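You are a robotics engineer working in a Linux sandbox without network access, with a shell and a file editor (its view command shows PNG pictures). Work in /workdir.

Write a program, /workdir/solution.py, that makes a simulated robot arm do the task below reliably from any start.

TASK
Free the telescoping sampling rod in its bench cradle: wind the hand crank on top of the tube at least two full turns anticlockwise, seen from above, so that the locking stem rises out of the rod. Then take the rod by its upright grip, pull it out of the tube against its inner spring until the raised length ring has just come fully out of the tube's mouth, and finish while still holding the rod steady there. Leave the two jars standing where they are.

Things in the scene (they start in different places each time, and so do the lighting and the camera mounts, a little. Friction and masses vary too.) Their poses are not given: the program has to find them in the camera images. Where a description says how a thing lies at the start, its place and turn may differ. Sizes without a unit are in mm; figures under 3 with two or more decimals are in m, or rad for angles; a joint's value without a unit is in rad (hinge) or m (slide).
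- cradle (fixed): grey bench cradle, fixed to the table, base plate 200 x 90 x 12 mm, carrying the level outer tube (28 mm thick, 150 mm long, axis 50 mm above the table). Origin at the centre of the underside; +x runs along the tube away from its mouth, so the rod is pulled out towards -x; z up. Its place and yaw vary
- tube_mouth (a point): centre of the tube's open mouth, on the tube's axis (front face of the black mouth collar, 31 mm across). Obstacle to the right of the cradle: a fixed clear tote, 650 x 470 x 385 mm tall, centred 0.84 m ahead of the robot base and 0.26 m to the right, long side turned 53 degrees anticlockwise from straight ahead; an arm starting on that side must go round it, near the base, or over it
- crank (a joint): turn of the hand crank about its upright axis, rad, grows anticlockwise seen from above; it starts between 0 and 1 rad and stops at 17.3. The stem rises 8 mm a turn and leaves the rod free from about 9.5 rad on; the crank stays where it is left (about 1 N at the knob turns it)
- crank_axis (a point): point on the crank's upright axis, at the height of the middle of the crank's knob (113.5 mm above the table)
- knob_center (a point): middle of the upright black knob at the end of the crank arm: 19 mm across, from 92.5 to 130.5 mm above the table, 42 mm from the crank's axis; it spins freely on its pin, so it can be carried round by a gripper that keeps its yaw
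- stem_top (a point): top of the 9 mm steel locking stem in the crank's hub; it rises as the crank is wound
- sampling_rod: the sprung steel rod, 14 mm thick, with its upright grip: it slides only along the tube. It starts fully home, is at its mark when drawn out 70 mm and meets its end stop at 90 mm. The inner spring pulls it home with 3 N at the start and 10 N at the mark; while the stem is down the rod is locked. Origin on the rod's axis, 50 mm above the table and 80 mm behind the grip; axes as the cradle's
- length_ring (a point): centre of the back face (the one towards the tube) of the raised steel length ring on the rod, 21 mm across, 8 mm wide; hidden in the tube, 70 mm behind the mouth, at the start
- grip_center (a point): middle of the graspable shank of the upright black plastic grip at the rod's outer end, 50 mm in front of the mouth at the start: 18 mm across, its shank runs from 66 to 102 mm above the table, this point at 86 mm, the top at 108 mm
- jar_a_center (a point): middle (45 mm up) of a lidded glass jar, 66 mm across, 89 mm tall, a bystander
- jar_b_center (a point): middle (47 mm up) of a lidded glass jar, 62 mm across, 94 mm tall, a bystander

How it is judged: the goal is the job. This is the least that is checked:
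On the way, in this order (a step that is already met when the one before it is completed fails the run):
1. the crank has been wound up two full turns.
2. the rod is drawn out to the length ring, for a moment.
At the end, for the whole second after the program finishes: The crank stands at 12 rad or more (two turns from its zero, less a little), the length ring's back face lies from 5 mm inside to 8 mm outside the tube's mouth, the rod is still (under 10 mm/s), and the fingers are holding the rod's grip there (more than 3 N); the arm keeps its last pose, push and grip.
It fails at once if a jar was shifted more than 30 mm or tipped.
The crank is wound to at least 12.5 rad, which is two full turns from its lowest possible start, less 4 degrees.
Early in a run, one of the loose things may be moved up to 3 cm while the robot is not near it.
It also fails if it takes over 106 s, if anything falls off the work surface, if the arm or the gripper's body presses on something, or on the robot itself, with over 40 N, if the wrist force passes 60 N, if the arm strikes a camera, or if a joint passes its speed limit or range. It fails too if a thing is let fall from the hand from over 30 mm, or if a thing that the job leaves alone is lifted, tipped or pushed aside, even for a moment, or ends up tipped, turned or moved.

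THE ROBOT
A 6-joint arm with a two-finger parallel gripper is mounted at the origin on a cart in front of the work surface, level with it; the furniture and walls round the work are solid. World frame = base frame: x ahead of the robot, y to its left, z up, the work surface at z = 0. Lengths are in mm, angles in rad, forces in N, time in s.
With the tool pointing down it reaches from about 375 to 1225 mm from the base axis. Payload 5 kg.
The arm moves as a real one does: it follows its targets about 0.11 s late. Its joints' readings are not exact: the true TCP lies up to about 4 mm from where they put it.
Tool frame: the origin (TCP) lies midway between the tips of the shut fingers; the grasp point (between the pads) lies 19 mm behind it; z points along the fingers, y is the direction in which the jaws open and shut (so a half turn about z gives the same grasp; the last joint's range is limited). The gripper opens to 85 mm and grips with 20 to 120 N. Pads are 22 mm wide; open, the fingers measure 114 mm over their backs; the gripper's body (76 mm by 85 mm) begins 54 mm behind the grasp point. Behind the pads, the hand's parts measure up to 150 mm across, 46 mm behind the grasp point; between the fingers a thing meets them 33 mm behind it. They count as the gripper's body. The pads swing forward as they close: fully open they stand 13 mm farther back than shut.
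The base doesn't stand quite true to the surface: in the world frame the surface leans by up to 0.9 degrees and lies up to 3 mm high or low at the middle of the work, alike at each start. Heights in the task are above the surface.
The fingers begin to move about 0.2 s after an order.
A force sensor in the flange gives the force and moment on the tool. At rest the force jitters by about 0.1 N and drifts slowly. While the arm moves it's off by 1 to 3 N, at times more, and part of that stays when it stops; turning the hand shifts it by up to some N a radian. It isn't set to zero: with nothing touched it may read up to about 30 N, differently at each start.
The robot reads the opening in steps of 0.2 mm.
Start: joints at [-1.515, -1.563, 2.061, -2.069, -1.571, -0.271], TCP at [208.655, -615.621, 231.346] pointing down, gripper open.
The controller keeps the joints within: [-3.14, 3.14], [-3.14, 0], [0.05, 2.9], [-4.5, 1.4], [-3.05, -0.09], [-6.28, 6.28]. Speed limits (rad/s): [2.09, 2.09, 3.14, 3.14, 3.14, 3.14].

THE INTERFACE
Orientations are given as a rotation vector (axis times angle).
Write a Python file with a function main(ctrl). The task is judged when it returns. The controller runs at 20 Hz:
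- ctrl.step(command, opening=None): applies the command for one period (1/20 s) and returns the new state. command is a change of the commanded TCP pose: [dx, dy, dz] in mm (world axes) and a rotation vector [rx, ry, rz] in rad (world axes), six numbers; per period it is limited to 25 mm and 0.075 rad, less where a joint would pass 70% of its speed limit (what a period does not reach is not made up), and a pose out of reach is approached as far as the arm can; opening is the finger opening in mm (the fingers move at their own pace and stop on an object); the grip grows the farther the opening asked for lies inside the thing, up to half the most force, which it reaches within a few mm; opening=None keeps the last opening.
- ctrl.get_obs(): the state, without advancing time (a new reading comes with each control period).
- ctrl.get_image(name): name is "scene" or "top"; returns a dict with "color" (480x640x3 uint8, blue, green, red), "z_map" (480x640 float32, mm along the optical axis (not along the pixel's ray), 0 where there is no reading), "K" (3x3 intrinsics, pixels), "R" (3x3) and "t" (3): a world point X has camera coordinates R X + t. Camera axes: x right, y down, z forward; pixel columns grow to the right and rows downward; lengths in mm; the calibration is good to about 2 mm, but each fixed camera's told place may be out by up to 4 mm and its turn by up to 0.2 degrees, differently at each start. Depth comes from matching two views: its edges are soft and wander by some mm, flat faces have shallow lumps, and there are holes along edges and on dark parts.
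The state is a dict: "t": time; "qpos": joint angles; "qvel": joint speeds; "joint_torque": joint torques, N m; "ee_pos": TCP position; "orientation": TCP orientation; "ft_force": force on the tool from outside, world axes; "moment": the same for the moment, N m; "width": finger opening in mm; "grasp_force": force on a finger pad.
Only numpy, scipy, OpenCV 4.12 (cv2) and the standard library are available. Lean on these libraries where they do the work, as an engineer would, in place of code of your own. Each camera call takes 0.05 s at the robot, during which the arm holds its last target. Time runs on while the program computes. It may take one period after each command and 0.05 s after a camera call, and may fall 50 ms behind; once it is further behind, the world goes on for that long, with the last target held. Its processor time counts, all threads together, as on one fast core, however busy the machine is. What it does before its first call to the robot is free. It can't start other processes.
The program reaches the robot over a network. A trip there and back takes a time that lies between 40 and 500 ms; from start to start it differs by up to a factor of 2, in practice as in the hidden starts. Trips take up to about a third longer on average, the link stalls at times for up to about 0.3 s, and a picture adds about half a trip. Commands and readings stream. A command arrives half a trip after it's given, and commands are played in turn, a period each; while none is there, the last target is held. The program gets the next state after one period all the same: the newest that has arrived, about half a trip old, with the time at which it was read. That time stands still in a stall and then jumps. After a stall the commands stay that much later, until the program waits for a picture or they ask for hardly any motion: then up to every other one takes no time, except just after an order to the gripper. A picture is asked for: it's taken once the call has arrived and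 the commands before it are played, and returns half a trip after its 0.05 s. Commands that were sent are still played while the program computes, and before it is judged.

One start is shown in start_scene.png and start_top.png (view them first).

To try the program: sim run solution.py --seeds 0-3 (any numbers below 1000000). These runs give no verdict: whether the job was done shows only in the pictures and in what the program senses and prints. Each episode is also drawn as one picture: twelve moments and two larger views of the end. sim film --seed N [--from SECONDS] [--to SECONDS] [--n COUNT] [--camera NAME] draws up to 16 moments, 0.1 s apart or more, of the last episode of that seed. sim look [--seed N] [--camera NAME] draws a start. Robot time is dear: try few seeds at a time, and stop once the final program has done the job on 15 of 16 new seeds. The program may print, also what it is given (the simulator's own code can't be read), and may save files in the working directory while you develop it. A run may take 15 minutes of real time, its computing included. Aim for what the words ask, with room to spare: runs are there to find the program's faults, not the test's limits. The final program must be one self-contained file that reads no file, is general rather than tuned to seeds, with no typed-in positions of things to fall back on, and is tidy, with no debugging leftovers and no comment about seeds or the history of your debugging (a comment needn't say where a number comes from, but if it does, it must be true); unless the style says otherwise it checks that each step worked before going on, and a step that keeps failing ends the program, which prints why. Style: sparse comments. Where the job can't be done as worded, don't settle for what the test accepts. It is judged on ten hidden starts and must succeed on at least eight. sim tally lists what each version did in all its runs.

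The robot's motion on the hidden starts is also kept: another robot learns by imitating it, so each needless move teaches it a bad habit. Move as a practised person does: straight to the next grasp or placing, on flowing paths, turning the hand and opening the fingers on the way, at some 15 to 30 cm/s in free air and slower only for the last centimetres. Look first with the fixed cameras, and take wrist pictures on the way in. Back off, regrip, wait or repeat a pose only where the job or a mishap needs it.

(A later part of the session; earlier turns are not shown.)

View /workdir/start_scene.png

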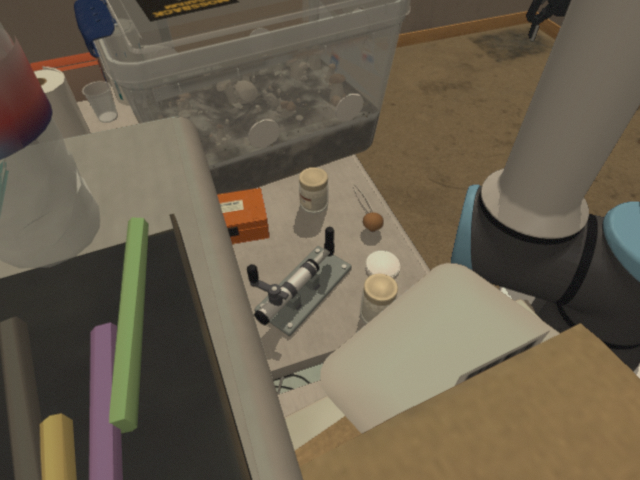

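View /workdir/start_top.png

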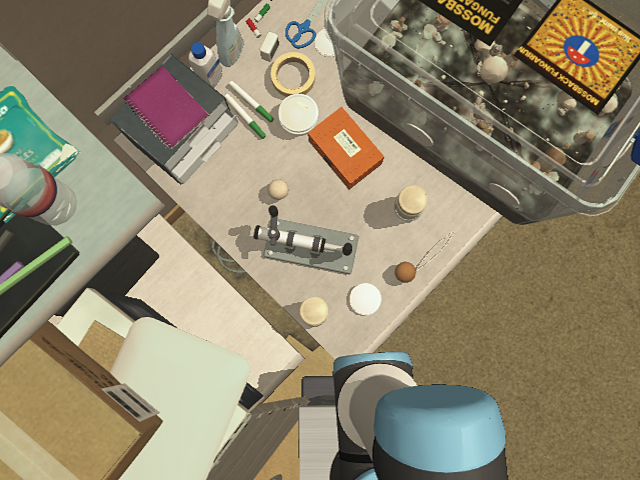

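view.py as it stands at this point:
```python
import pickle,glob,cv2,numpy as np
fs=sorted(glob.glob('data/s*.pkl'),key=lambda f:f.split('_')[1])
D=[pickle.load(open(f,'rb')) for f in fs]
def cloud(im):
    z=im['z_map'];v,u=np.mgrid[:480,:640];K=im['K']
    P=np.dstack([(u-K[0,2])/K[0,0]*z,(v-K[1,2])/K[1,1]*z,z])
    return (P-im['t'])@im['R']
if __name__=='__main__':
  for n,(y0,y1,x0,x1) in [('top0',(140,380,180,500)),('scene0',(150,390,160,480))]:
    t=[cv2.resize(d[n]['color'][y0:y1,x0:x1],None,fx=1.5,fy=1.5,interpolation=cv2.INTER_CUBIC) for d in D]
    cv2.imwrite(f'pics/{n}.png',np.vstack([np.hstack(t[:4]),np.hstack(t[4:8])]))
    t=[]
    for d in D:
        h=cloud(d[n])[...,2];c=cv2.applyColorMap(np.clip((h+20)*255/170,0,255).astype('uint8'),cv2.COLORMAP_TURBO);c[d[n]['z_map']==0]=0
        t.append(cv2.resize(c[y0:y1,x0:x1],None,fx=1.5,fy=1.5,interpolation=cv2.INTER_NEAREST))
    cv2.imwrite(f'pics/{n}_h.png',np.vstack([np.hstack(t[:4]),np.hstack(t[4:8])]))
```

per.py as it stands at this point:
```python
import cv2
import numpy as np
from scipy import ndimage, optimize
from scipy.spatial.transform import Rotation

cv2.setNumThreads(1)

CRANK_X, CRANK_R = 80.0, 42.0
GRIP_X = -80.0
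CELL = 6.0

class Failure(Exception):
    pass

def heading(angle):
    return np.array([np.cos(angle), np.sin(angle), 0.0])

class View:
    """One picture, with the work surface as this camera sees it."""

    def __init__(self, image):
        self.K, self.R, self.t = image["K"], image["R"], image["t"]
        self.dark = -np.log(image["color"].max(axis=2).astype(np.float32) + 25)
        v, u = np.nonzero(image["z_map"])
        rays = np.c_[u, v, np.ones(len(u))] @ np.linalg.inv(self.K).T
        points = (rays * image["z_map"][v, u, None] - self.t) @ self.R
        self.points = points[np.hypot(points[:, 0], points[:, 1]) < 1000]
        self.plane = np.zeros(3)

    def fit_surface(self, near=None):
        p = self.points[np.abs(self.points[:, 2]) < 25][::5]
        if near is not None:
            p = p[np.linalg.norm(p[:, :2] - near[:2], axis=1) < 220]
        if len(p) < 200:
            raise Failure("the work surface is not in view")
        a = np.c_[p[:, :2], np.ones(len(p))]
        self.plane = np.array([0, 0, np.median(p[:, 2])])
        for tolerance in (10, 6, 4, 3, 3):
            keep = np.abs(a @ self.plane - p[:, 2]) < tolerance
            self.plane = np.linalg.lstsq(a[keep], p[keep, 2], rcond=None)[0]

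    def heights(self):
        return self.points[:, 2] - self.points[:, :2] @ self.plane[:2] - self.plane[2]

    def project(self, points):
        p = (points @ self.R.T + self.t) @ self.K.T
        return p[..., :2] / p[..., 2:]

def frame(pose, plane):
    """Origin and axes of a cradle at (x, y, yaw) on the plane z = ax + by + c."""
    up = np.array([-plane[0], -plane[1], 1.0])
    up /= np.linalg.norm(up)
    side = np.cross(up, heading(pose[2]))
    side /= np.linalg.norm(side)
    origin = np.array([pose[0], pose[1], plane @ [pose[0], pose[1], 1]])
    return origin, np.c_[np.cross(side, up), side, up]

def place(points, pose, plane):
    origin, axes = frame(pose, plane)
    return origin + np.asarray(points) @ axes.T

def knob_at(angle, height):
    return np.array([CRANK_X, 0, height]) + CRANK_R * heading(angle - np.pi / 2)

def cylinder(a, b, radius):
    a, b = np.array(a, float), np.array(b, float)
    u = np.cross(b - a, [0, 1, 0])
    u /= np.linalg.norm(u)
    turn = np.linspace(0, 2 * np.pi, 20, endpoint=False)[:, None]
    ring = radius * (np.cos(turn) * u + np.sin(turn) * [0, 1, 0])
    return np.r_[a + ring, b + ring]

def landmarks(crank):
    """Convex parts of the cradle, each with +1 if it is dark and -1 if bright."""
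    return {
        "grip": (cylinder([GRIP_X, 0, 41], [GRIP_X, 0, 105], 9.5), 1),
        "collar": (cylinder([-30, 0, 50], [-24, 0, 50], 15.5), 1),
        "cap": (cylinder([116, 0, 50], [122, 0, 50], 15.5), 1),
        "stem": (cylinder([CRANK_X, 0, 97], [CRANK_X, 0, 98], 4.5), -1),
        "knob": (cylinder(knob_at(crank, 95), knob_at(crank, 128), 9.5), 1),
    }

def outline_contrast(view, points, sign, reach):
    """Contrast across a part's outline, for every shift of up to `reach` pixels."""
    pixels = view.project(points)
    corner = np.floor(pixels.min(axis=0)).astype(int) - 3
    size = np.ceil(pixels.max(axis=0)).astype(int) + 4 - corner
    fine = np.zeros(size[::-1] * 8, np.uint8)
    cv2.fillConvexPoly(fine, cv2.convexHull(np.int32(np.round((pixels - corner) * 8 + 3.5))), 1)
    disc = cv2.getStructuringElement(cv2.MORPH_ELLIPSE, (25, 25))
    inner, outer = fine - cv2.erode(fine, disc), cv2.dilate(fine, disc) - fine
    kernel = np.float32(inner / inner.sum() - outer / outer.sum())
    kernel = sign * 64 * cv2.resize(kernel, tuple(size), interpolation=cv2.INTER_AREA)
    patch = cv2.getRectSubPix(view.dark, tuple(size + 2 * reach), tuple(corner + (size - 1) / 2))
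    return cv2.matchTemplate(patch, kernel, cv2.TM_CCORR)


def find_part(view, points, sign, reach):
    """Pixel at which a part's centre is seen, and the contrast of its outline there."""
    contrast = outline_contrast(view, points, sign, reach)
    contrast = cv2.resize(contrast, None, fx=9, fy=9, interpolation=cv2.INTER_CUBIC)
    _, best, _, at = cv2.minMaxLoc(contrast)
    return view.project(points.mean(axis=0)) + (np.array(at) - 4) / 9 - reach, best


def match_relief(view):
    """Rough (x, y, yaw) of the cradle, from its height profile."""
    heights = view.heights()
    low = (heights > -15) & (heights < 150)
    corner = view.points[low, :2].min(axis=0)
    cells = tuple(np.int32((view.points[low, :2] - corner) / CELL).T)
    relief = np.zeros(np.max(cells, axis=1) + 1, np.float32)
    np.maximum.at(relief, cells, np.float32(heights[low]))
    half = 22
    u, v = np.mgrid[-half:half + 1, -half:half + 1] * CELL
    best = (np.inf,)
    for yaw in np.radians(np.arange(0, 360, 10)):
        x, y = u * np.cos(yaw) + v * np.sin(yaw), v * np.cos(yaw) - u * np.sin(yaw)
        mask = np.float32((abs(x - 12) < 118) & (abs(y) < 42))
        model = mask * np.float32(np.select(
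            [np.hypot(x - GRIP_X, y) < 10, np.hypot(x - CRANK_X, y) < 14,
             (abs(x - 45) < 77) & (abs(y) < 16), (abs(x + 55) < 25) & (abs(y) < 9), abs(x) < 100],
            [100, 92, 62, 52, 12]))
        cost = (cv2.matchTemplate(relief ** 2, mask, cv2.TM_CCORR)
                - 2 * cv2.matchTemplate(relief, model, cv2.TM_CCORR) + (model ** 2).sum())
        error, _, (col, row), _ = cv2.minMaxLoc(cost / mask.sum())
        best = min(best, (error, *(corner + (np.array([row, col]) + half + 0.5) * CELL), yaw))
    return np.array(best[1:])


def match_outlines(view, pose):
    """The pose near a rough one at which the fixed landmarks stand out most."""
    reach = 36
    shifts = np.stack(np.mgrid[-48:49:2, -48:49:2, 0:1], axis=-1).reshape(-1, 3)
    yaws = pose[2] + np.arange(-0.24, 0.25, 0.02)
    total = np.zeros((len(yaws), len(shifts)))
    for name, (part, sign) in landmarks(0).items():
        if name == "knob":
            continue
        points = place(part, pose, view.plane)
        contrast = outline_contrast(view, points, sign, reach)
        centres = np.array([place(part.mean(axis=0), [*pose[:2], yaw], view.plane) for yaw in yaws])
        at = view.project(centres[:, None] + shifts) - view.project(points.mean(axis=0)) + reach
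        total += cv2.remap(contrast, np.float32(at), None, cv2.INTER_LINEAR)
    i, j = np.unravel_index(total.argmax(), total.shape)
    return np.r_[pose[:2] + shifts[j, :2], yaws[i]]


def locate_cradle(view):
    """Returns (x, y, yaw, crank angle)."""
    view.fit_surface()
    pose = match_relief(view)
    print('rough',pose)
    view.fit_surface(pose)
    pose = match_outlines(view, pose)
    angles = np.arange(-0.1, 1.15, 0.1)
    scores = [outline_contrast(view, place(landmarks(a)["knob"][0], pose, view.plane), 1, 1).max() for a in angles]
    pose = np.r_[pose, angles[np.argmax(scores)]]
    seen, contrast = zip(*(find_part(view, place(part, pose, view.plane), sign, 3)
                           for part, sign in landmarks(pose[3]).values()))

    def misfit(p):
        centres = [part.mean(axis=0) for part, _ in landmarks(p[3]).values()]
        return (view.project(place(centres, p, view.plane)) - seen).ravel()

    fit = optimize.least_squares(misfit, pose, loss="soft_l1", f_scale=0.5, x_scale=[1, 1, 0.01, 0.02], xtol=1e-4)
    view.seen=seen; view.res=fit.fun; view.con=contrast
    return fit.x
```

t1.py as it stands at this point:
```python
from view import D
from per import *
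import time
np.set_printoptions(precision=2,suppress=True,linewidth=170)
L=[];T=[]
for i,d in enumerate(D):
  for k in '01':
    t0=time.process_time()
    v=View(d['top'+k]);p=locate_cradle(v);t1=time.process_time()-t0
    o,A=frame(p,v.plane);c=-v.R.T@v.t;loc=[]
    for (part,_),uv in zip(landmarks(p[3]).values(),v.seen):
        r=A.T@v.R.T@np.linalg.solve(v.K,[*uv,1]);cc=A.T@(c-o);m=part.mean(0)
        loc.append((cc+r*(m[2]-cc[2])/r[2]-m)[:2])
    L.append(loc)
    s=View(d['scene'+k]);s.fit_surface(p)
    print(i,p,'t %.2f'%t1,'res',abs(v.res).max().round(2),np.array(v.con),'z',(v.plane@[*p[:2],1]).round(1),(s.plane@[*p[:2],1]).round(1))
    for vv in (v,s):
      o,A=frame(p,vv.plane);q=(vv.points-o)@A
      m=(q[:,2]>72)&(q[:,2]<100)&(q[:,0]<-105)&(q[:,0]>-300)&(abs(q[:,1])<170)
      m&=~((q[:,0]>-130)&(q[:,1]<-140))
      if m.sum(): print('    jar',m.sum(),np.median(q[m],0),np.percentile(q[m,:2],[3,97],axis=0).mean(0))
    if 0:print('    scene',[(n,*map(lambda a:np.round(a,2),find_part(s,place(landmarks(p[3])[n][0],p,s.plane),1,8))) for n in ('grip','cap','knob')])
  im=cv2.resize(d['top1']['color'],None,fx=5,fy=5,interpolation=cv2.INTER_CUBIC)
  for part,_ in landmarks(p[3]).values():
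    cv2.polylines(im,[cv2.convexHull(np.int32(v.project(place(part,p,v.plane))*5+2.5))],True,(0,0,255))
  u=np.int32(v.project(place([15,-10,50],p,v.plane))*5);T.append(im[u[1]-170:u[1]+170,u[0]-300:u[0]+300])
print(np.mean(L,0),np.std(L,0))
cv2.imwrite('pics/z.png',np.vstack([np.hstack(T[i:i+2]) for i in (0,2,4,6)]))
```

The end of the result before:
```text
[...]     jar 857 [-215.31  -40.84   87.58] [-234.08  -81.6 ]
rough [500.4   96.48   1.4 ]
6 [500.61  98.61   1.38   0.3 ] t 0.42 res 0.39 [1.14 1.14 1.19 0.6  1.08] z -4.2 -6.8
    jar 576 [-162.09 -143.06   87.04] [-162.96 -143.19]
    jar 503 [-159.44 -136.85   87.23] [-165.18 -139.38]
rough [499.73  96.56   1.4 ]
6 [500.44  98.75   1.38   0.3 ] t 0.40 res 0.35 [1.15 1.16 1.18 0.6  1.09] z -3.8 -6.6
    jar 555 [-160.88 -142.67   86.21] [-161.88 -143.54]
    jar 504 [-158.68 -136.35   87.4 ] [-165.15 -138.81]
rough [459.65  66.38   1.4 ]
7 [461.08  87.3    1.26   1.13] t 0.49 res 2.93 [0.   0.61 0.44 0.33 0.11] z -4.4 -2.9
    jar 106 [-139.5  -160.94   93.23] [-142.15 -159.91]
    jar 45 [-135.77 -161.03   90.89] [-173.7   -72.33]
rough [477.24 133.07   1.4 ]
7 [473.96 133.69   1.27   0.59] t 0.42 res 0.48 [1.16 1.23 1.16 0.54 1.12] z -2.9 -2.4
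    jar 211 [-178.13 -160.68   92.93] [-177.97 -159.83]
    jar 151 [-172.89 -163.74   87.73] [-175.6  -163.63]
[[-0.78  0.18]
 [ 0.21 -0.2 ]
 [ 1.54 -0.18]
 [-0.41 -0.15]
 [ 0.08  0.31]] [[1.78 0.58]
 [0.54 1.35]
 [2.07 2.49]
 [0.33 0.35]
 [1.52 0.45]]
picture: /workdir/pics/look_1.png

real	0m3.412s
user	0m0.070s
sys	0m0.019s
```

```bash
cd /workdir; python3 - <<'E'
s=open('per.py').read()
a=s.index('def match_relief');b=s.index('def match_outlines')
s=s[:a]+'''def match_relief(view):
    """Rough (x, y, yaw) of the cradle, from its height profile."""
    heights = view.heights()
    low = (heights > -15) & (heights < 150)
    corner = view.points[low, :2].min(axis=0)
    cells = tuple(np.int32((view.points[low, :2] - corner) / CELL).T)
    relief = np.full(np.max(cells, axis=1) + 1, -np.inf, np.float32)
    np.maximum.at(relief, cells, np.float32(heights[low]))
    nearest = ndimage.distance_transform_edt(np.isinf(relief), return_distances=False, return_indices=True)
    relief = ndimage.gaussian_filter(relief[tuple(nearest)], 0.7)
    half = 26
    u, v = np.mgrid[-half:half + 1, -half:half + 1] * CELL
    best = (np.inf,)
    for yaw in np.radians(np.arange(0, 360, 10)):
        x, y = u * np.cos(yaw) + v * np.sin(yaw), v * np.cos(yaw) - u * np.sin(yaw)
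        mask = np.float32((abs(x - 15) < 135) & (abs(y) < 42))
        model = np.select([np.hypot(x - GRIP_X, y) < 10, np.hypot(x - CRANK_X, y) < 16,
                           (abs(x - 45) < 77) & (abs(y) < 16), (abs(x + 55) < 25) & (abs(y) < 9), abs(x) < 100],
                          [100, 92, 62, 52, 12])
        model = mask * ndimage.gaussian_filter(np.float32(model), 1.0)
        cost = (cv2.matchTemplate(relief ** 2, mask, cv2.TM_CCORR)
                - 2 * cv2.matchTemplate(relief, model, cv2.TM_CCORR) + (model ** 2).sum())
        error, _, (col, row), _ = cv2.minMaxLoc(cost / mask.sum())
        best = min(best, (error, *(corner + (np.array([row, col]) + half + 0.5) * CELL), yaw))
        L.append(error**.5)
    print('  rms',np.round(np.array(L[-36:])).astype(int))
    return np.array(best[1:])
L=[]

'''+s[b:]
open('per.py','w').write(s)
E
OMP_NUM_THREADS=1 python3 t1.py | grep -v jar
```

View /workdir/pics/look_1.png

```text
  rms [22 21 23 22 23 23 22 17 18 23 23 24 25 25 23 22 22 22 23 21 23 23 23 25 24 22 21 24 23 24 24 23 23 22 23 23]
rough [520.67  44.91   1.22]
0 [523.6   46.61   1.28   0.59] t 0.55 res 0.37 [1.1  1.06 1.3  0.57 1.05] z 2.8 -7.5
  rms [22 22 23 22 22 22 23 17 18 23 23 24 24 24 24 22 21 22 23 22 24 23 23 25 23 22 21 23 23 24 24 22 22 22 22 22]
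rough [524.66  49.01   1.22]
0 [523.87  46.53   1.28   0.59] t 0.47 res 0.26 [1.13 1.06 1.31 0.57 1.07] z 2.4 -7.5
  rms [23 23 25 24 24 25 24 20 20 17 14 22 21 21 21 21 21 21 22 23 25 25 26 26 23 19 19 20 19 22 20 22 22 22 22 22]
rough [555.14  27.48   1.75]
1 [552.1   28.15   1.62   0.1 ] t 0.40 res 0.27 [1.06 0.9  1.13 0.62 1.02] z -2.0 -2.4
  rms [23 22 24 24 23 25 25 25 23 17 15 22 24 24 23 23 23 21 22 23 24 25 26 26 26 25 25 20 19 24 24 22 22 21 22 22]
rough [553.75  26.5    1.75]
1 [551.85  28.12   1.62   0.1 ] t 0.38 res 0.3 [1.05 0.89 1.16 0.58 1.04] z -1.9 -2.7
  rms [23 23 22 21 22 22 22 17 19 22 21 23 23 24 24 23 22 22 23 23 23 22 23 23 24 21 22 23 22 22 23 24 22 22 23 22]
rough [577.27 114.06   1.22]
2 [576.04 112.34   1.23   0.8 ] t 0.41 res 0.58 [1.07 1.15 1.08 0.59 1.07] z 0.6 3.0
  rms [23 23 23 21 21 21 22 18 19 25 25 26 25 25 24 22 22 22 23 24 23 22 23 22 23 21 21 24 23 25 25 24 23 22 23 22]
rough [575.42 110.81   1.22]
2 [576.03 112.44   1.22   0.8 ] t 0.42 res 0.56 [1.06 1.17 1.09 0.6  1.07] z 0.7 3.2
  rms [23 23 24 23 23 23 24 22 23 22 19 13 20 23 23 23 22 22 23 24 23 23 24 25 25 24 24 22 22 18 21 24 23 22 23 23]
rough [507.3   76.08   1.92]
3 [505.01  79.25   1.88   0.31] t 0.43 res 0.25 [1.04 0.97 1.04 0.47 1.12] z -4.2 -5.0
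  rms [22 22 25 23 23 24 25 26 24 24 20 12 20 23 22 21 23 22 22 23 23 23 24 24 25 25 26 24 22 18 21 24 23 22 23 22]
rough [506.88  79.67   1.92]
3 [505.19  79.12   1.88   0.31] t 0.40 res 0.18 [1.05 0.98 1.05 0.47 1.12] z -4.5 -5.2
  rms [23 23 26 25 26 25 24 22 13 18 22 25 24 23 23 21 22 22 23 23 25 24 24 24 24 23 19 20 24 24 24 23 22 21 22 23]
rough [546.59 177.54   1.4 ]
4 [545.74 176.01   1.41   0.05] t 0.47 res 0.58 [1.12 1.16 1.06 0.59 1.08] z -5.4 -0.7
  rms [23 24 25 24 25 24 24 22 14 19 23 24 23 24 24 23 23 21 22 24 24 24 25 26 25 24 19 20 23 22 24 23 22 21 22 23]
rough [547.35 178.89   1.4 ]
4 [545.7  175.97   1.41   0.05] t 0.41 res 0.54 [1.11 1.17 1.04 0.62 1.09] z -5.1 -0.5
  rms [23 23 26 24 23 22 21 23 20 20 23 26 24 25 24 23 23 23 23 24 25 24 24 24 24 24 21 22 24 24 23 23 22 22 21 22]
rough [534.45 159.33   1.4 ]
5 [532.32 152.42   1.48   0.99] t 0.45 res 0.61 [0.71 0.7  0.7  0.53 0.76] z -1.5 -1.9
  rms [23 23 25 24 23 22 21 23 20 21 23 25 25 25 24 22 21 21 22 23 24 24 24 24 24 24 21 23 24 24 24 23 22 21 20 21]
rough [533.6  158.87   1.4 ]
5 [532.65 152.24   1.48   0.99] t 0.53 res 0.61 [0.71 0.69 0.72 0.55 0.77] z -1.4 -0.9
  rms [23 23 26 24 25 24 25 21 15 22 23 25 25 25 24 23 23 23 22 24 25 24 24 25 25 23 20 22 23 26 24 24 23 22 23 23]
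rough [500.4   96.48   1.4 ]
6 [500.61  98.61   1.38   0.3 ] t 0.51 res 0.39 [1.14 1.14 1.19 0.6  1.08] z -4.2 -6.8
  rms [23 24 25 24 25 24 24 21 13 21 22 26 25 24 23 23 23 23 23 22 24 24 24 25 25 23 19 21 24 26 25 24 23 22 23 22]
rough [499.73  96.56   1.4 ]
6 [500.44  98.75   1.38   0.3 ] t 0.49 res 0.35 [1.15 1.16 1.18 0.6  1.09] z -3.8 -6.6
  rms [23 23 25 25 24 22 23 18 18 23 24 25 23 23 24 24 21 20 21 23 25 24 23 25 23 22 21 25 24 26 24 23 22 21 22 23]
rough [477.65 138.38   1.22]
7 [474.05 133.73   1.27   0.59] t 0.43 res 0.49 [1.18 1.25 1.13 0.52 1.13] z -3.3 -2.3
  rms [22 22 25 25 23 23 23 18 17 22 25 25 24 24 24 24 21 21 22 23 24 24 23 25 24 22 20 24 24 26 26 23 22 22 22 22]
rough [477.24 133.07   1.4 ]
7 [473.96 133.69   1.27   0.59] t 0.41 res 0.48 [1.16 1.23 1.16 0.54 1.12] z -2.9 -2.4
[[-0.1   0.35]
 [ 0.1  -0.56]
 [ 0.78  0.06]
 [-0.33 -0.19]
 [-0.24  0.34]] [[0.43 0.08]
 [0.31 0.12]
 [0.47 0.18]
 [0.08 0.19]
 [0.21 0.28]]
```

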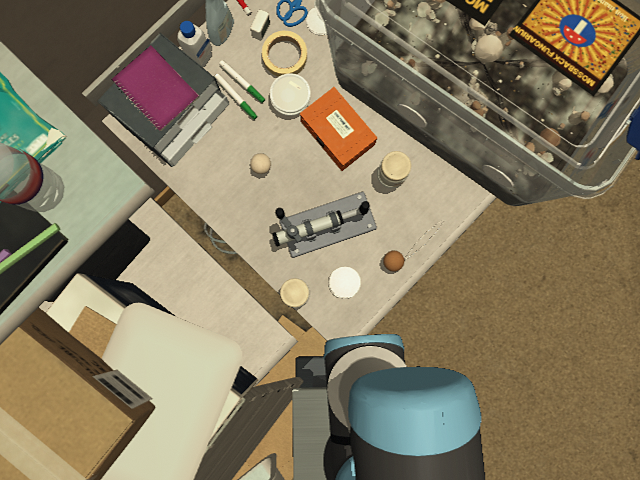

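```bash
cd /workdir; python3 - <<'E'
s=open('per.py').read()
a=s.index('def match_relief')
s=s[:a]+'''def match_relief(view, count=6):
    """Candidates for the cradle's (x, y, yaw), from its height profile."""
    heights = view.heights()
    low = (heights > -15) & (heights < 150) & (view.points[:, 0] > 0)
    corner = view.points[low, :2].min(axis=0)
    cells = tuple(np.int32((view.points[low, :2] - corner) / CELL).T)
    relief = np.full(np.max(cells, axis=1) + 1, -60, np.float32)
    np.maximum.at(relief, cells, np.float32(heights[low]))
    gap, nearest = ndimage.distance_transform_edt(relief == -60, return_indices=True)
    relief = ndimage.gaussian_filter(np.where(gap < 3, relief[tuple(nearest)], relief), 0.7)
    half = 26
    u, v = np.mgrid[-half:half + 1, -half:half + 1] * CELL
    found = []
    for yaw in np.radians(np.arange(0, 360, 10)):
        x, y = u * np.cos(yaw) + v * np.sin(yaw), v * np.cos(yaw) - u * np.sin(yaw)
        mask = np.float32((abs(x - 15) < 125) & (abs(y) < 36))
        model = np.select([np.hypot(x - GRIP_X, y) < 10, np.hypot(x - CRANK_X, y) < 16,
                           (abs(x - 45) < 77) & (abs(y) < 16), (abs(x + 55) < 25) & (abs(y) < 9), abs(x) < 100],
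                          [100, 92, 62, 52, 12])
        model = mask * ndimage.gaussian_filter(np.float32(model), 1.0)
        cost = (cv2.matchTemplate(relief ** 2, mask, cv2.TM_CCORR)
                - 2 * cv2.matchTemplate(relief, model, cv2.TM_CCORR) + (model ** 2).sum())
        error, _, (col, row), _ = cv2.minMaxLoc(cost / mask.sum())
        found.append((error, *(corner + (np.array([row, col]) + half + 0.5) * CELL), yaw))
    print('  rms',np.round(np.array(sorted(found))[:8,0]**.5).astype(int),np.array(sorted(found))[:8,3])
    return np.array(sorted(found))[:count, 1:]


def match_outlines(view, pose):
    """Summed contrast and (x, y, yaw) where, near a rough pose, the fixed landmarks stand out most."""
    reach = 40
    shifts = np.stack(np.mgrid[-60:61:2, -60:61:2, 0:1], axis=-1).reshape(-1, 3)
    yaws = pose[2] + np.arange(-0.2, 0.21, 0.025)
    total = np.zeros((len(yaws), len(shifts)), np.float32)
    for name in ("grip", "collar", "cap", "stem"):
        part, sign = landmarks(0)[name]
        points = place(part, pose, view.plane)
        middle = points.mean(axis=0)
        turned = np.array([place(part.mean(axis=0), [*pose[:2], yaw], view.plane) for yaw in yaws])
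        at = view.project(turned)[:, None] + view.project(middle + shifts) - 2 * view.project(middle) + reach
        total += cv2.remap(outline_contrast(view, points, sign, reach), np.float32(at), None, cv2.INTER_LINEAR)
    i, j = np.unravel_index(total.argmax(), total.shape)
    return total[i, j], (*(pose[:2] + shifts[j, :2]), yaws[i])


def locate_cradle(view):
    """The cradle's (x, y, yaw, crank angle), or None if it is not clearly seen."""
    view.fit_surface()
    c=[match_outlines(view, rough) for rough in match_relief(view)]
    print('  c',np.array([x[0] for x in c]))
    _, pose = max(c)
    view.fit_surface(np.array(pose))
    angles = np.arange(-0.1, 1.15, 0.1)
    scores = [outline_contrast(view, place(landmarks(a)["knob"][0], pose, view.plane), 1, 1).max() for a in angles]
    pose = np.r_[pose, angles[np.argmax(scores)]]
    seen, contrast = zip(*(find_part(view, place(part, pose, view.plane), sign, 3)
                           for part, sign in landmarks(pose[3]).values()))

    def misfit(p):
        centres = [part.mean(axis=0) for part, _ in landmarks(p[3]).values()]
        return (view.project(place(centres, p, view.plane)) - seen).ravel()

    fit = optimize.least_squares(misfit, pose, loss="soft_l1", f_scale=0.5, x_scale=[1, 1, 0.01, 0.02], xtol=1e-4)
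    view.seen=seen; view.res=fit.fun; view.con=contrast
    return fit.x


def relocate(view, pose):
    """The cradle's pose shifted to where this view sees the rod's grip, or None if that is hidden."""
    view.fit_surface(pose)
    part, sign = landmarks(0)["grip"]
    pixel, contrast = find_part(view, place(part, pose, view.plane), sign, 8)
    if contrast < 0.2:
        return None
    fit = optimize.least_squares(
        lambda xy: view.project(place(part.mean(axis=0), [*xy, pose[2]], view.plane)) - pixel, pose[:2])
    return np.r_[fit.x, pose[2:]]


def find_jars(view, pose):
    """Centres of the jar lids, in the cradle's frame."""
    origin, axes = frame(pose, view.plane)
    p = (view.points - origin) @ axes
    p = p[(p[:, 2] > 78) & (p[:, 2] < 104) & (np.abs(p[:, :2]).max(axis=1) < 350)]
    lids = np.zeros((700, 700), np.uint8)
    lids[tuple(np.int32(p[:, :2] + 350).T)] = 1
    lids = cv2.morphologyEx(lids, cv2.MORPH_CLOSE, np.ones((7, 7)))
    lids = cv2.morphologyEx(lids, cv2.MORPH_OPEN, cv2.getStructuringElement(cv2.MORPH_ELLIPSE, (31, 31)))
    _, _, stats, centres = cv2.connectedComponentsWithStats(lids)
    print('     ',stats[1:,2:].tolist())
    return [c[::-1] - 349.5 for s, c in zip(stats[1:], centres[1:]) if s[4] > 1500 and max(s[2:4]) < 85]
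'''
open('per.py','w').write(s)
E
cat > t1.py <<'E'
from view import D
from per import *
import time
np.set_printoptions(precision=2,suppress=True,linewidth=170)
T=[]
for i,d in enumerate(D):
  for k in '01':
    t0=time.process_time()
    v=View(d['top'+k]);p=locate_cradle(v);t1=time.process_time()-t0
    s=View(d['scene'+k]);q=relocate(s,p)
    print(i,p,'t %.2f %.2f'%(t1,time.process_time()-t0),'res',abs(v.res).max().round(2),np.array(v.con),'scene d',q[:2]-p[:2])
    J=find_jars(v,p);print('    jars',J,find_jars(s,q))
  im=cv2.resize(d['top1']['color'],None,fx=4,fy=4,interpolation=cv2.INTER_CUBIC)
  for j in J:
    cv2.polylines(im,[cv2.convexHull(np.int32(v.project(place(cylinder([*j,89],[*j,90],31),p,v.plane))*4+2))],True,(0,0,255))
  u=np.int32(v.project(place([-120,0,50],p,v.plane))*4);T.append(im[u[1]-400:u[1]+100,u[0]-150:u[0]+330])
cv2.imwrite('pics/z.png',np.vstack([np.hstack(T[i:i+4]) for i in (0,4)]))
E
OMP_NUM_THREADS=1 python3 t1.py
```

View /workdir/pics/z.png

```text
  rms [17 18 21 22 23 23 24 24] [1.22 1.4  4.54 4.36 3.32 0.17 2.79 2.97]
  c [3.41 3.27 1.98 1.95 0.64 0.63]
0 [523.56  46.61   1.28   0.59] t 0.74 0.87 res 0.32 [1.11 1.05 1.29 0.6  1.05] scene d [-3.2   4.18]
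      [[60, 57, 2505], [50, 53, 1985]]
      [[56, 59, 2448], [61, 62, 2764]]
    jars [array([-150.84,  -88.47]), array([ 52.33, 147.77])] [array([-150.59,  -87.56]), array([ 50.4 , 146.83])]
  rms [18 19 21 22 23 23 23 24] [1.22 1.4  4.54 4.36 2.79 0.52 2.97 5.76]
  c [3.44 3.27 1.98 1.95 0.55 0.75]
0 [523.87  46.47   1.28   0.59] t 0.77 0.90 res 0.29 [1.14 1.06 1.28 0.59 1.06] scene d [-3.33  4.47]
      [[59, 57, 2510], [51, 52, 1968]]
      [[58, 57, 2397], [61, 62, 2774]]
    jars [array([-150.22,  -88.2 ]), array([ 53.  , 148.94])] [array([-148.42,  -87.99]), array([ 49.98, 146.1 ])]
  rms [15 17 19 20 22 23 23 23] [1.75 1.57 4.89 4.71 2.97 1.92 2.79 3.14]
  c [2.68 3.07 1.43 1.56 0.46 1.67]
1 [552.09  28.13   1.62   0.09] t 0.70 0.84 res 0.28 [1.07 0.88 1.13 0.61 1.03] scene d [2.08 3.81]
      [[118, 146, 8110], [55, 55, 2274], [53, 53, 2209]]
      [[54, 57, 2335], [57, 63, 2711]]
    jars [array([-182.07,   -9.99]), array([105.65, 160.15])] [array([-182.99,   -9.95]), array([105.62, 163.82])]
  rms [15 17 19 21 22 23 23 23] [1.75 1.57 4.89 4.71 2.97 1.92 5.76 6.11]
  c [2.82 3.29 1.53 1.76 0.46 1.69]
1 [552.08  28.05   1.62   0.1 ] t 0.73 0.82 res 0.25 [1.05 0.9  1.16 0.6  1.04] scene d [2.03 3.39]
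      [[120, 146, 8013], [55, 54, 2230], [48, 50, 1921]]
      [[55, 53, 2203], [54, 61, 2643]]
    jars [array([-181.55,  -10.43]), array([104.52, 161.28])] [array([-181.71,   -9.07]), array([105.63, 163.62])]
  rms [17 20 22 23 23 23 23 23] [1.22 1.4  4.54 0.52 4.36 0.87 0.7  2.97]
  c [3.31 2.86 1.74 0.68 1.7  1.72]
2 [576.18 112.33   1.23   0.8 ] t 0.72 0.85 res 0.51 [1.07 1.14 1.09 0.58 1.08] scene d [-9.86  4.84]
      [[59, 55, 2529], [60, 56, 2517]]
      [[54, 57, 2221], [58, 61, 2750]]
    jars [array([-174.04, -110.97]), array([-40.18, 204.08])] [array([-173.89, -110.66]), array([-42.34, 201.48])]
  rms [17 19 22 22 22 23 23 23] [1.22 1.4  4.54 4.36 0.87 0.7  4.01 0.52]
  c [3.53 3.01 1.7  1.25 1.75 1.06]
2 [576.03 112.45   1.23   0.8 ] t 0.71 0.84 res 0.56 [1.07 1.17 1.09 0.6  1.07] scene d [-9.84  4.81]
      [[57, 53, 2333], [59, 59, 2564]]
      [[53, 60, 2332], [60, 62, 2765]]
    jars [array([-174.12, -112.48]), array([-41.93, 200.39])] [array([-174.99, -110.76]), array([-42.41, 200.48])]
  rms [12 19 20 22 22 22 23 23] [1.92 5.06 1.75 2.09 5.24 4.89 2.97 3.14]
  c [2.89 1.64 2.77 2.38 1.35 1.56]
3 [505.11  79.17   1.88   0.31] t 0.74 0.84 res 0.32 [1.05 0.98 1.05 0.48 1.13] scene d [ 4.32 -2.1 ]
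      [[36, 19, 515], [52, 58, 2285], [53, 46, 1781]]
      [[55, 58, 2515], [54, 57, 2329]]
    jars [array([-171.1 ,  -61.64]), array([116.49, 122.32])] [array([-170.55,  -60.51]), array([113.21, 121.7 ])]
  rms [12 19 21 21 22 22 23 24] [1.92 5.06 1.75 2.09 5.24 4.89 2.97 0.17]
  c [2.89 1.27 2.8  2.43 1.29 1.56]
3 [505.17  79.02   1.88   0.31] t 0.64 0.75 res 0.28 [1.05 0.98 1.05 0.48 1.13] scene d [ 4.32 -2.1 ]
      [[42, 22, 710], [53, 59, 2448], [52, 48, 1803]]
      [[54, 62, 2656], [54, 57, 2306]]
    jars [array([-169.98,  -62.61]), array([117.68, 121.92])] [array([-171.99,  -60.3 ]), array([111.07, 123.45])]
  rms [14 19 19 20 23 23 23 23] [1.4  1.57 4.54 4.71 1.75 2.97 5.76 2.62]
  c [3.38 3.13 2.05 1.82 1.54 0.73]
4 [545.77 175.97   1.41   0.04] t 0.84 0.96 res 0.53 [1.15 1.17 1.06 0.59 1.09] scene d [4.4  0.93]
      [[57, 49, 2073], [48, 56, 1988]]
      [[57, 60, 2450], [50, 64, 2316]]
    jars [array([-258.93, -115.62]), array([-69.77, 183.24])] [array([-257.66, -118.27]), array([-72.73, 178.22])]
  rms [14 19 19 21 22 23 23 23] [1.4  4.54 1.57 4.71 2.97 3.14 1.75 5.76]
  c [3.29 2.08 3.08 1.86 0.72 0.7 ]
4 [545.79 175.98   1.41   0.05] t 0.74 0.83 res 0.58 [1.11 1.17 1.04 0.59 1.1 ] scene d [4.4  0.92]
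      [[52, 52, 1950], [48, 53, 1891]]
      [[55, 54, 2143], [47, 63, 2304]]
    jars [array([-255.66, -116.29]), array([-68.58, 183.22])] [array([-252.76, -115.95]), array([-71.79, 178.16])]
  rms [21 21 22 22 23 23 23 23] [1.57 1.4  1.05 4.54 4.71 5.93 0.87 2.97]
  c [2.17 0.59 0.78 1.16 0.79 0.63]
5 [532.43 152.38   1.48   1.  ] t 0.67 0.80 res 0.61 [0.71 0.7  0.71 0.54 0.78] scene d [2.13 1.24]
      [[59, 54, 2351], [53, 52, 2061]]
      [[54, 58, 2242], [58, 63, 2730]]
    jars [array([-248.11,  -42.16]), array([-32.85, 137.82])] [array([-247.96,  -41.75]), array([-33.84, 137.85])]
  rms [21 21 22 22 22 22 23 23] [1.4  1.57 5.93 2.97 4.54 1.05 5.76 0.87]
  c [0.61 0.64 0.64 0.51 1.27 0.78]
Traceback (most recent call last):
  File "/workdir/t1.py", line 11, in <module>
    print(i,p,'t %.2f %.2f'%(t1,time.process_time()-t0),'res',abs(v.res).max().round(2),np.array(v.con),'scene d',q[:2]-p[:2])
                                                                                                                  ~^^^^
TypeError: 'NoneType' object is not subscriptable
```

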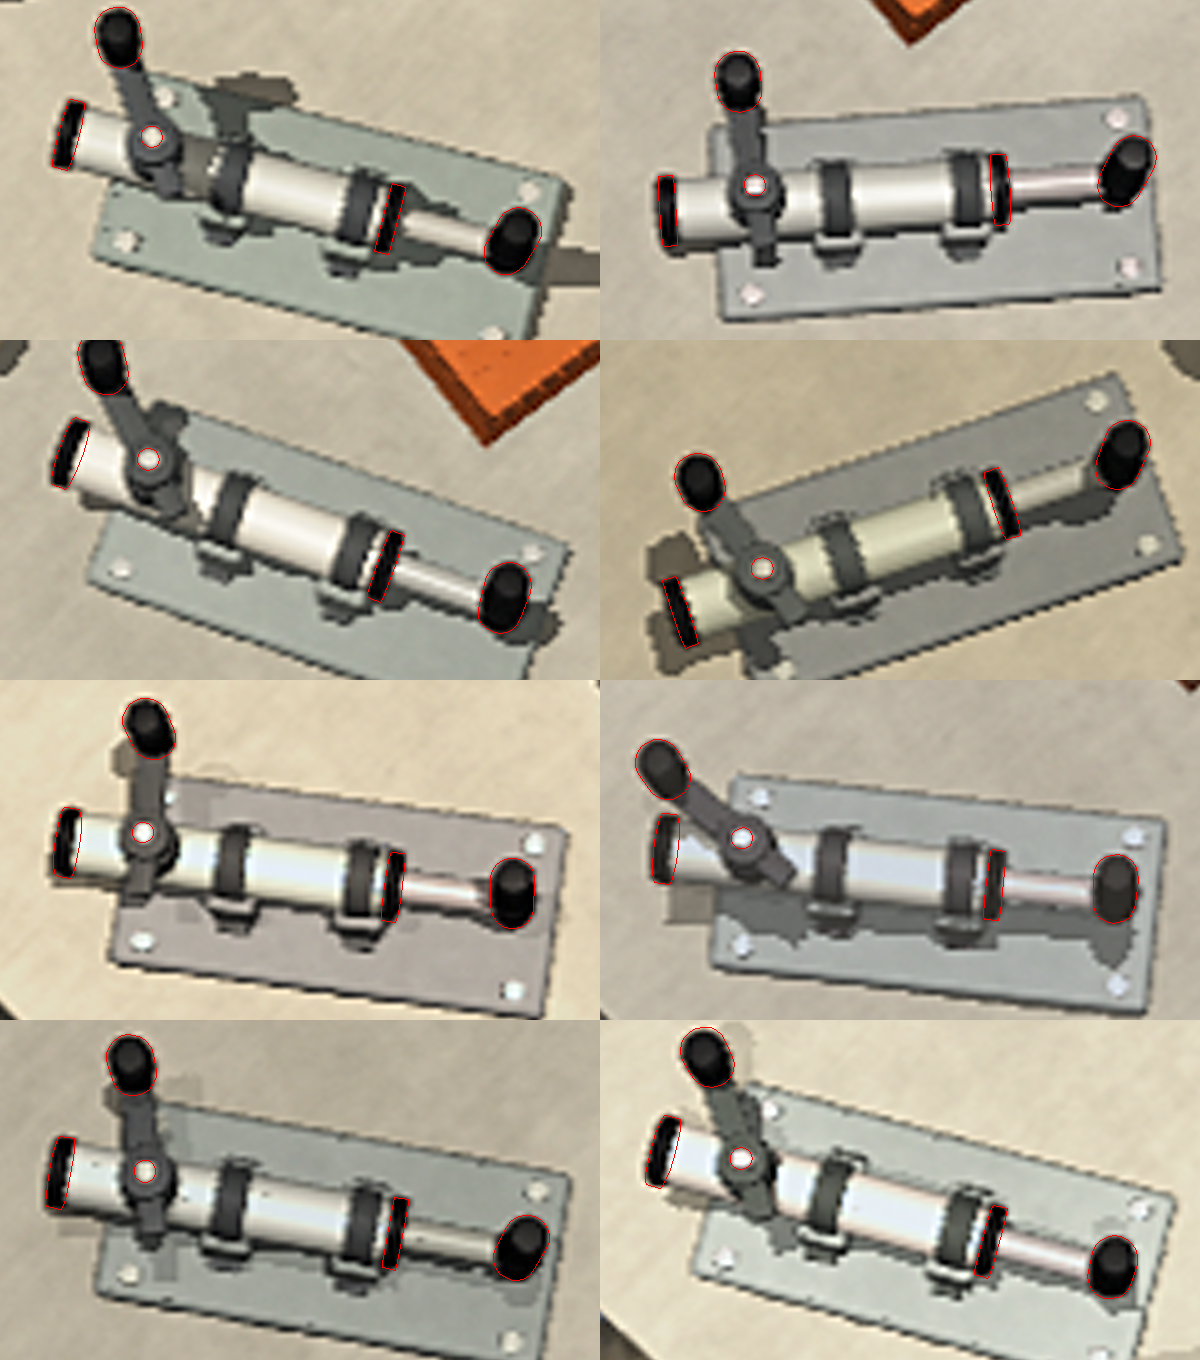

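```bash
cd /workdir; python3 - <<'E'
s=open('per.py').read()
a=s.index('    half = 26');b=s.index('        cost = (cv2')
s=s[:a]+'''    half = 24
    u, v = np.mgrid[-half:half + 1, -half:half + 1] * CELL
    found = []
    for yaw in np.radians(np.arange(0, 360, 10)):
        x, y = u * np.cos(yaw) + v * np.sin(yaw), v * np.cos(yaw) - u * np.sin(yaw)
        crank_sweep = (x > 55) & (y < -8)
        mask = np.float32((abs(x - 10) < 125) & (abs(y) < 42) & ~crank_sweep)
        model = np.select([(abs(x - 45) < 77) & (abs(y) < 16), (abs(x + 60) < 30) & (abs(y) < 10), abs(x) < 100],
                          [60, 60, 12])
        model = mask * ndimage.gaussian_filter(np.float32(model), 0.8)
'''+s[b:]
s=s.replace("np.maximum.at(relief, cells, np.float32(heights[low]))","np.maximum.at(relief, cells, np.float32(heights[low].clip(max=60)))")
s=s.replace("count=6","count=4")
open('per.py','w').write(s)
E
OMP_NUM_THREADS=1 python3 t1.py | grep -v '\[\['
```

View /workdir/pics/z.png

```text
  rms [10 10 15 16 16 18 20 20] [1.22 1.4  4.36 4.54 1.57 1.05 4.71 5.41]
  c [3.41 3.35 2.07 1.9 ]
0 [523.56  46.61   1.28   0.59] t 0.53 0.64 res 0.32 [1.11 1.05 1.29 0.6  1.05] scene d [-3.2   4.18]
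    jars [array([-150.84,  -88.47]), array([ 52.33, 147.77])] [array([-150.59,  -87.56]), array([ 50.4 , 146.83])]
  rms [10 10 15 16 16 18 19 19] [1.22 1.4  4.36 4.54 1.57 1.05 2.79 4.19]
  c [3.44 3.31 2.12 1.5 ]
0 [523.87  46.47   1.28   0.59] t 0.57 0.70 res 0.29 [1.14 1.06 1.28 0.59 1.06] scene d [-3.33  4.47]
    jars [array([-150.22,  -88.2 ]), array([ 53.  , 148.94])] [array([-148.42,  -87.99]), array([ 49.98, 146.1 ])]
  rms [ 9 13 13 16 16 18 20 20] [1.75 1.57 4.89 4.71 1.92 5.06 2.44 2.79]
  c [2.73 3.07 1.47 1.74]
1 [552.09  28.13   1.62   0.09] t 0.57 0.71 res 0.28 [1.07 0.88 1.13 0.61 1.03] scene d [2.08 3.81]
    jars [array([-182.07,   -9.99]), array([105.65, 160.15])] [array([-182.99,   -9.95]), array([105.62, 163.82])]
  rms [ 9 11 14 15 16 18 19 19] [1.75 1.57 4.89 4.71 1.92 5.06 1.4  2.62]
  c [2.83 3.29 1.42 1.3 ]
1 [552.08  28.05   1.62   0.1 ] t 0.58 0.70 res 0.25 [1.05 0.9  1.16 0.6  1.04] scene d [2.03 3.39]
    jars [array([-181.55,  -10.43]), array([104.52, 161.28])] [array([-181.71,   -9.07]), array([105.63, 163.62])]
  rms [ 8 11 14 16 16 17 19 20] [1.22 1.4  4.36 4.54 1.57 1.05 4.19 4.71]
  c [3.31 2.92 2.18 1.9 ]
2 [576.18 112.33   1.23   0.8 ] t 0.56 0.68 res 0.51 [1.07 1.14 1.09 0.58 1.08] scene d [-9.86  4.84]
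    jars [array([-174.04, -110.97]), array([-40.18, 204.08])] [array([-173.89, -110.66]), array([-42.34, 201.48])]
  rms [ 8 11 14 15 16 17 19 19] [1.22 1.4  4.36 4.54 1.57 1.05 4.19 2.62]
  c [3.53 3.18 2.06 1.84]
2 [576.03 112.45   1.23   0.8 ] t 0.55 0.67 res 0.56 [1.07 1.17 1.09 0.6  1.07] scene d [-9.84  4.81]
    jars [array([-174.12, -112.48]), array([-41.93, 200.39])] [array([-174.99, -110.76]), array([-42.41, 200.48])]
  rms [ 6 12 14 14 17 17 19 20] [1.92 5.06 2.09 1.75 5.24 4.89 2.27 2.79]
  c [2.8  1.57 2.42 2.77]
3 [505.11  79.17   1.88   0.31] t 0.56 0.69 res 0.32 [1.05 0.98 1.05 0.48 1.13] scene d [ 4.32 -2.1 ]
    jars [array([-171.1 ,  -61.64]), array([116.49, 122.32])] [array([-170.55,  -60.51]), array([113.21, 121.7 ])]
  rms [ 7 11 13 15 16 17 19 20] [1.92 5.06 2.09 1.75 5.24 4.89 2.27 2.79]
  c [2.83 1.61 2.48 2.8 ]
3 [505.17  79.02   1.88   0.31] t 0.54 0.66 res 0.28 [1.05 0.98 1.05 0.48 1.13] scene d [ 4.32 -2.1 ]
    jars [array([-169.98,  -62.61]), array([117.68, 121.92])] [array([-171.99,  -60.3 ]), array([111.07, 123.45])]
  rms [ 8 11 13 15 17 18 19 20] [1.4  1.57 4.54 4.71 1.75 1.22 4.36 2.44]
  c [3.38 3.16 2.25 1.9 ]
4 [545.77 175.97   1.41   0.04] t 0.57 0.66 res 0.53 [1.15 1.17 1.06 0.59 1.09] scene d [4.4  0.93]
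    jars [array([-258.93, -115.62]), array([-69.77, 183.24])] [array([-257.66, -118.27]), array([-72.73, 178.22])]
  rms [ 8 11 14 15 17 18 19 20] [1.4  1.57 4.54 4.71 1.22 1.75 4.36 4.89]
  c [3.29 2.98 1.98 1.76]
4 [545.79 175.98   1.41   0.05] t 0.55 0.65 res 0.58 [1.11 1.17 1.04 0.59 1.1 ] scene d [4.4  0.92]
    jars [array([-255.66, -116.29]), array([-68.58, 183.22])] [array([-252.76, -115.95]), array([-71.79, 178.16])]
  rms [10 13 14 15 16 18 19 19] [1.57 1.4  4.71 1.75 4.54 4.89 1.92 4.36]
  c [2.11 2.08 1.2  1.47]
5 [532.43 152.38   1.48   1.  ] t 0.54 0.65 res 0.61 [0.71 0.7  0.71 0.54 0.78] scene d [2.13 1.24]
    jars [array([-248.11,  -42.16]), array([-32.85, 137.82])] [array([-247.96,  -41.75]), array([-33.84, 137.85])]
  rms [11 12 15 16 16 18 19 19] [1.57 1.4  4.71 4.54 1.75 4.89 4.36 2.79]
  c [2.17 2.12 1.31 1.26]
5 [532.66 152.33   1.48   0.99] t 0.61 0.69 res 0.65 [0.72 0.7  0.73 0.55 0.77] scene d [1.75 2.05]
    jars [array([-249.49,  -42.1 ]), array([-34.92, 136.41])] [array([-248.66,  -41.62]), array([-32.8 , 136.74])]
  rms [ 7 13 14 15 17 17 19 20] [1.4  1.57 4.54 1.22 4.71 4.36 1.75 2.79]
  c [3.46 2.82 1.44 2.98]
6 [500.58  98.71   1.37   0.3 ] t 0.56 0.67 res 0.41 [1.14 1.17 1.18 0.57 1.08] scene d [-3.97 -0.97]
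    jars [array([-162.63, -145.39]), array([ 24.62, 111.31])] [array([-163.38, -145.71]), array([ 24.57, 111.32])]
  rms [ 7 13 14 15 16 17 19 20] [1.4  1.57 4.54 1.22 4.71 4.36 1.75 4.89]
  c [3.56 2.84 1.44 2.99]
6 [500.34  98.79   1.38   0.3 ] t 0.54 0.65 res 0.39 [1.12 1.17 1.18 0.58 1.08] scene d [-3.97 -0.96]
    jars [array([-161.32, -145.57]), array([ 26.03, 111.33])] [array([-164.14, -146.41]), array([ 25.65, 112.52])]
  rms [10 10 14 15 16 19 20 20] [1.4  1.22 4.36 4.54 1.57 1.05 4.19 1.75]
  c [3.51 3.48 2.22 2.29]
7 [473.95 133.76   1.27   0.59] t 0.57 0.69 res 0.45 [1.18 1.26 1.13 0.52 1.14] scene d [ 4.85 -1.8 ]
    jars [array([-180.49, -176.99]), array([-21.19, 121.96])] [array([-178.52, -176.92]), array([-22.35, 123.1 ])]
  rms [10 11 15 15 16 19 20 20] [1.4  1.22 4.54 4.36 1.57 1.05 1.75 4.71]
  c [3.32 3.37 1.99 2.09]
7 [473.93 133.73   1.27   0.59] t 0.56 0.68 res 0.44 [1.16 1.23 1.15 0.54 1.11] scene d [ 4.85 -1.79]
    jars [array([-179.39, -176.67]), array([-23.46, 122.15])] [array([-179.31, -177.9 ]), array([-21.84, 123.33])]
```

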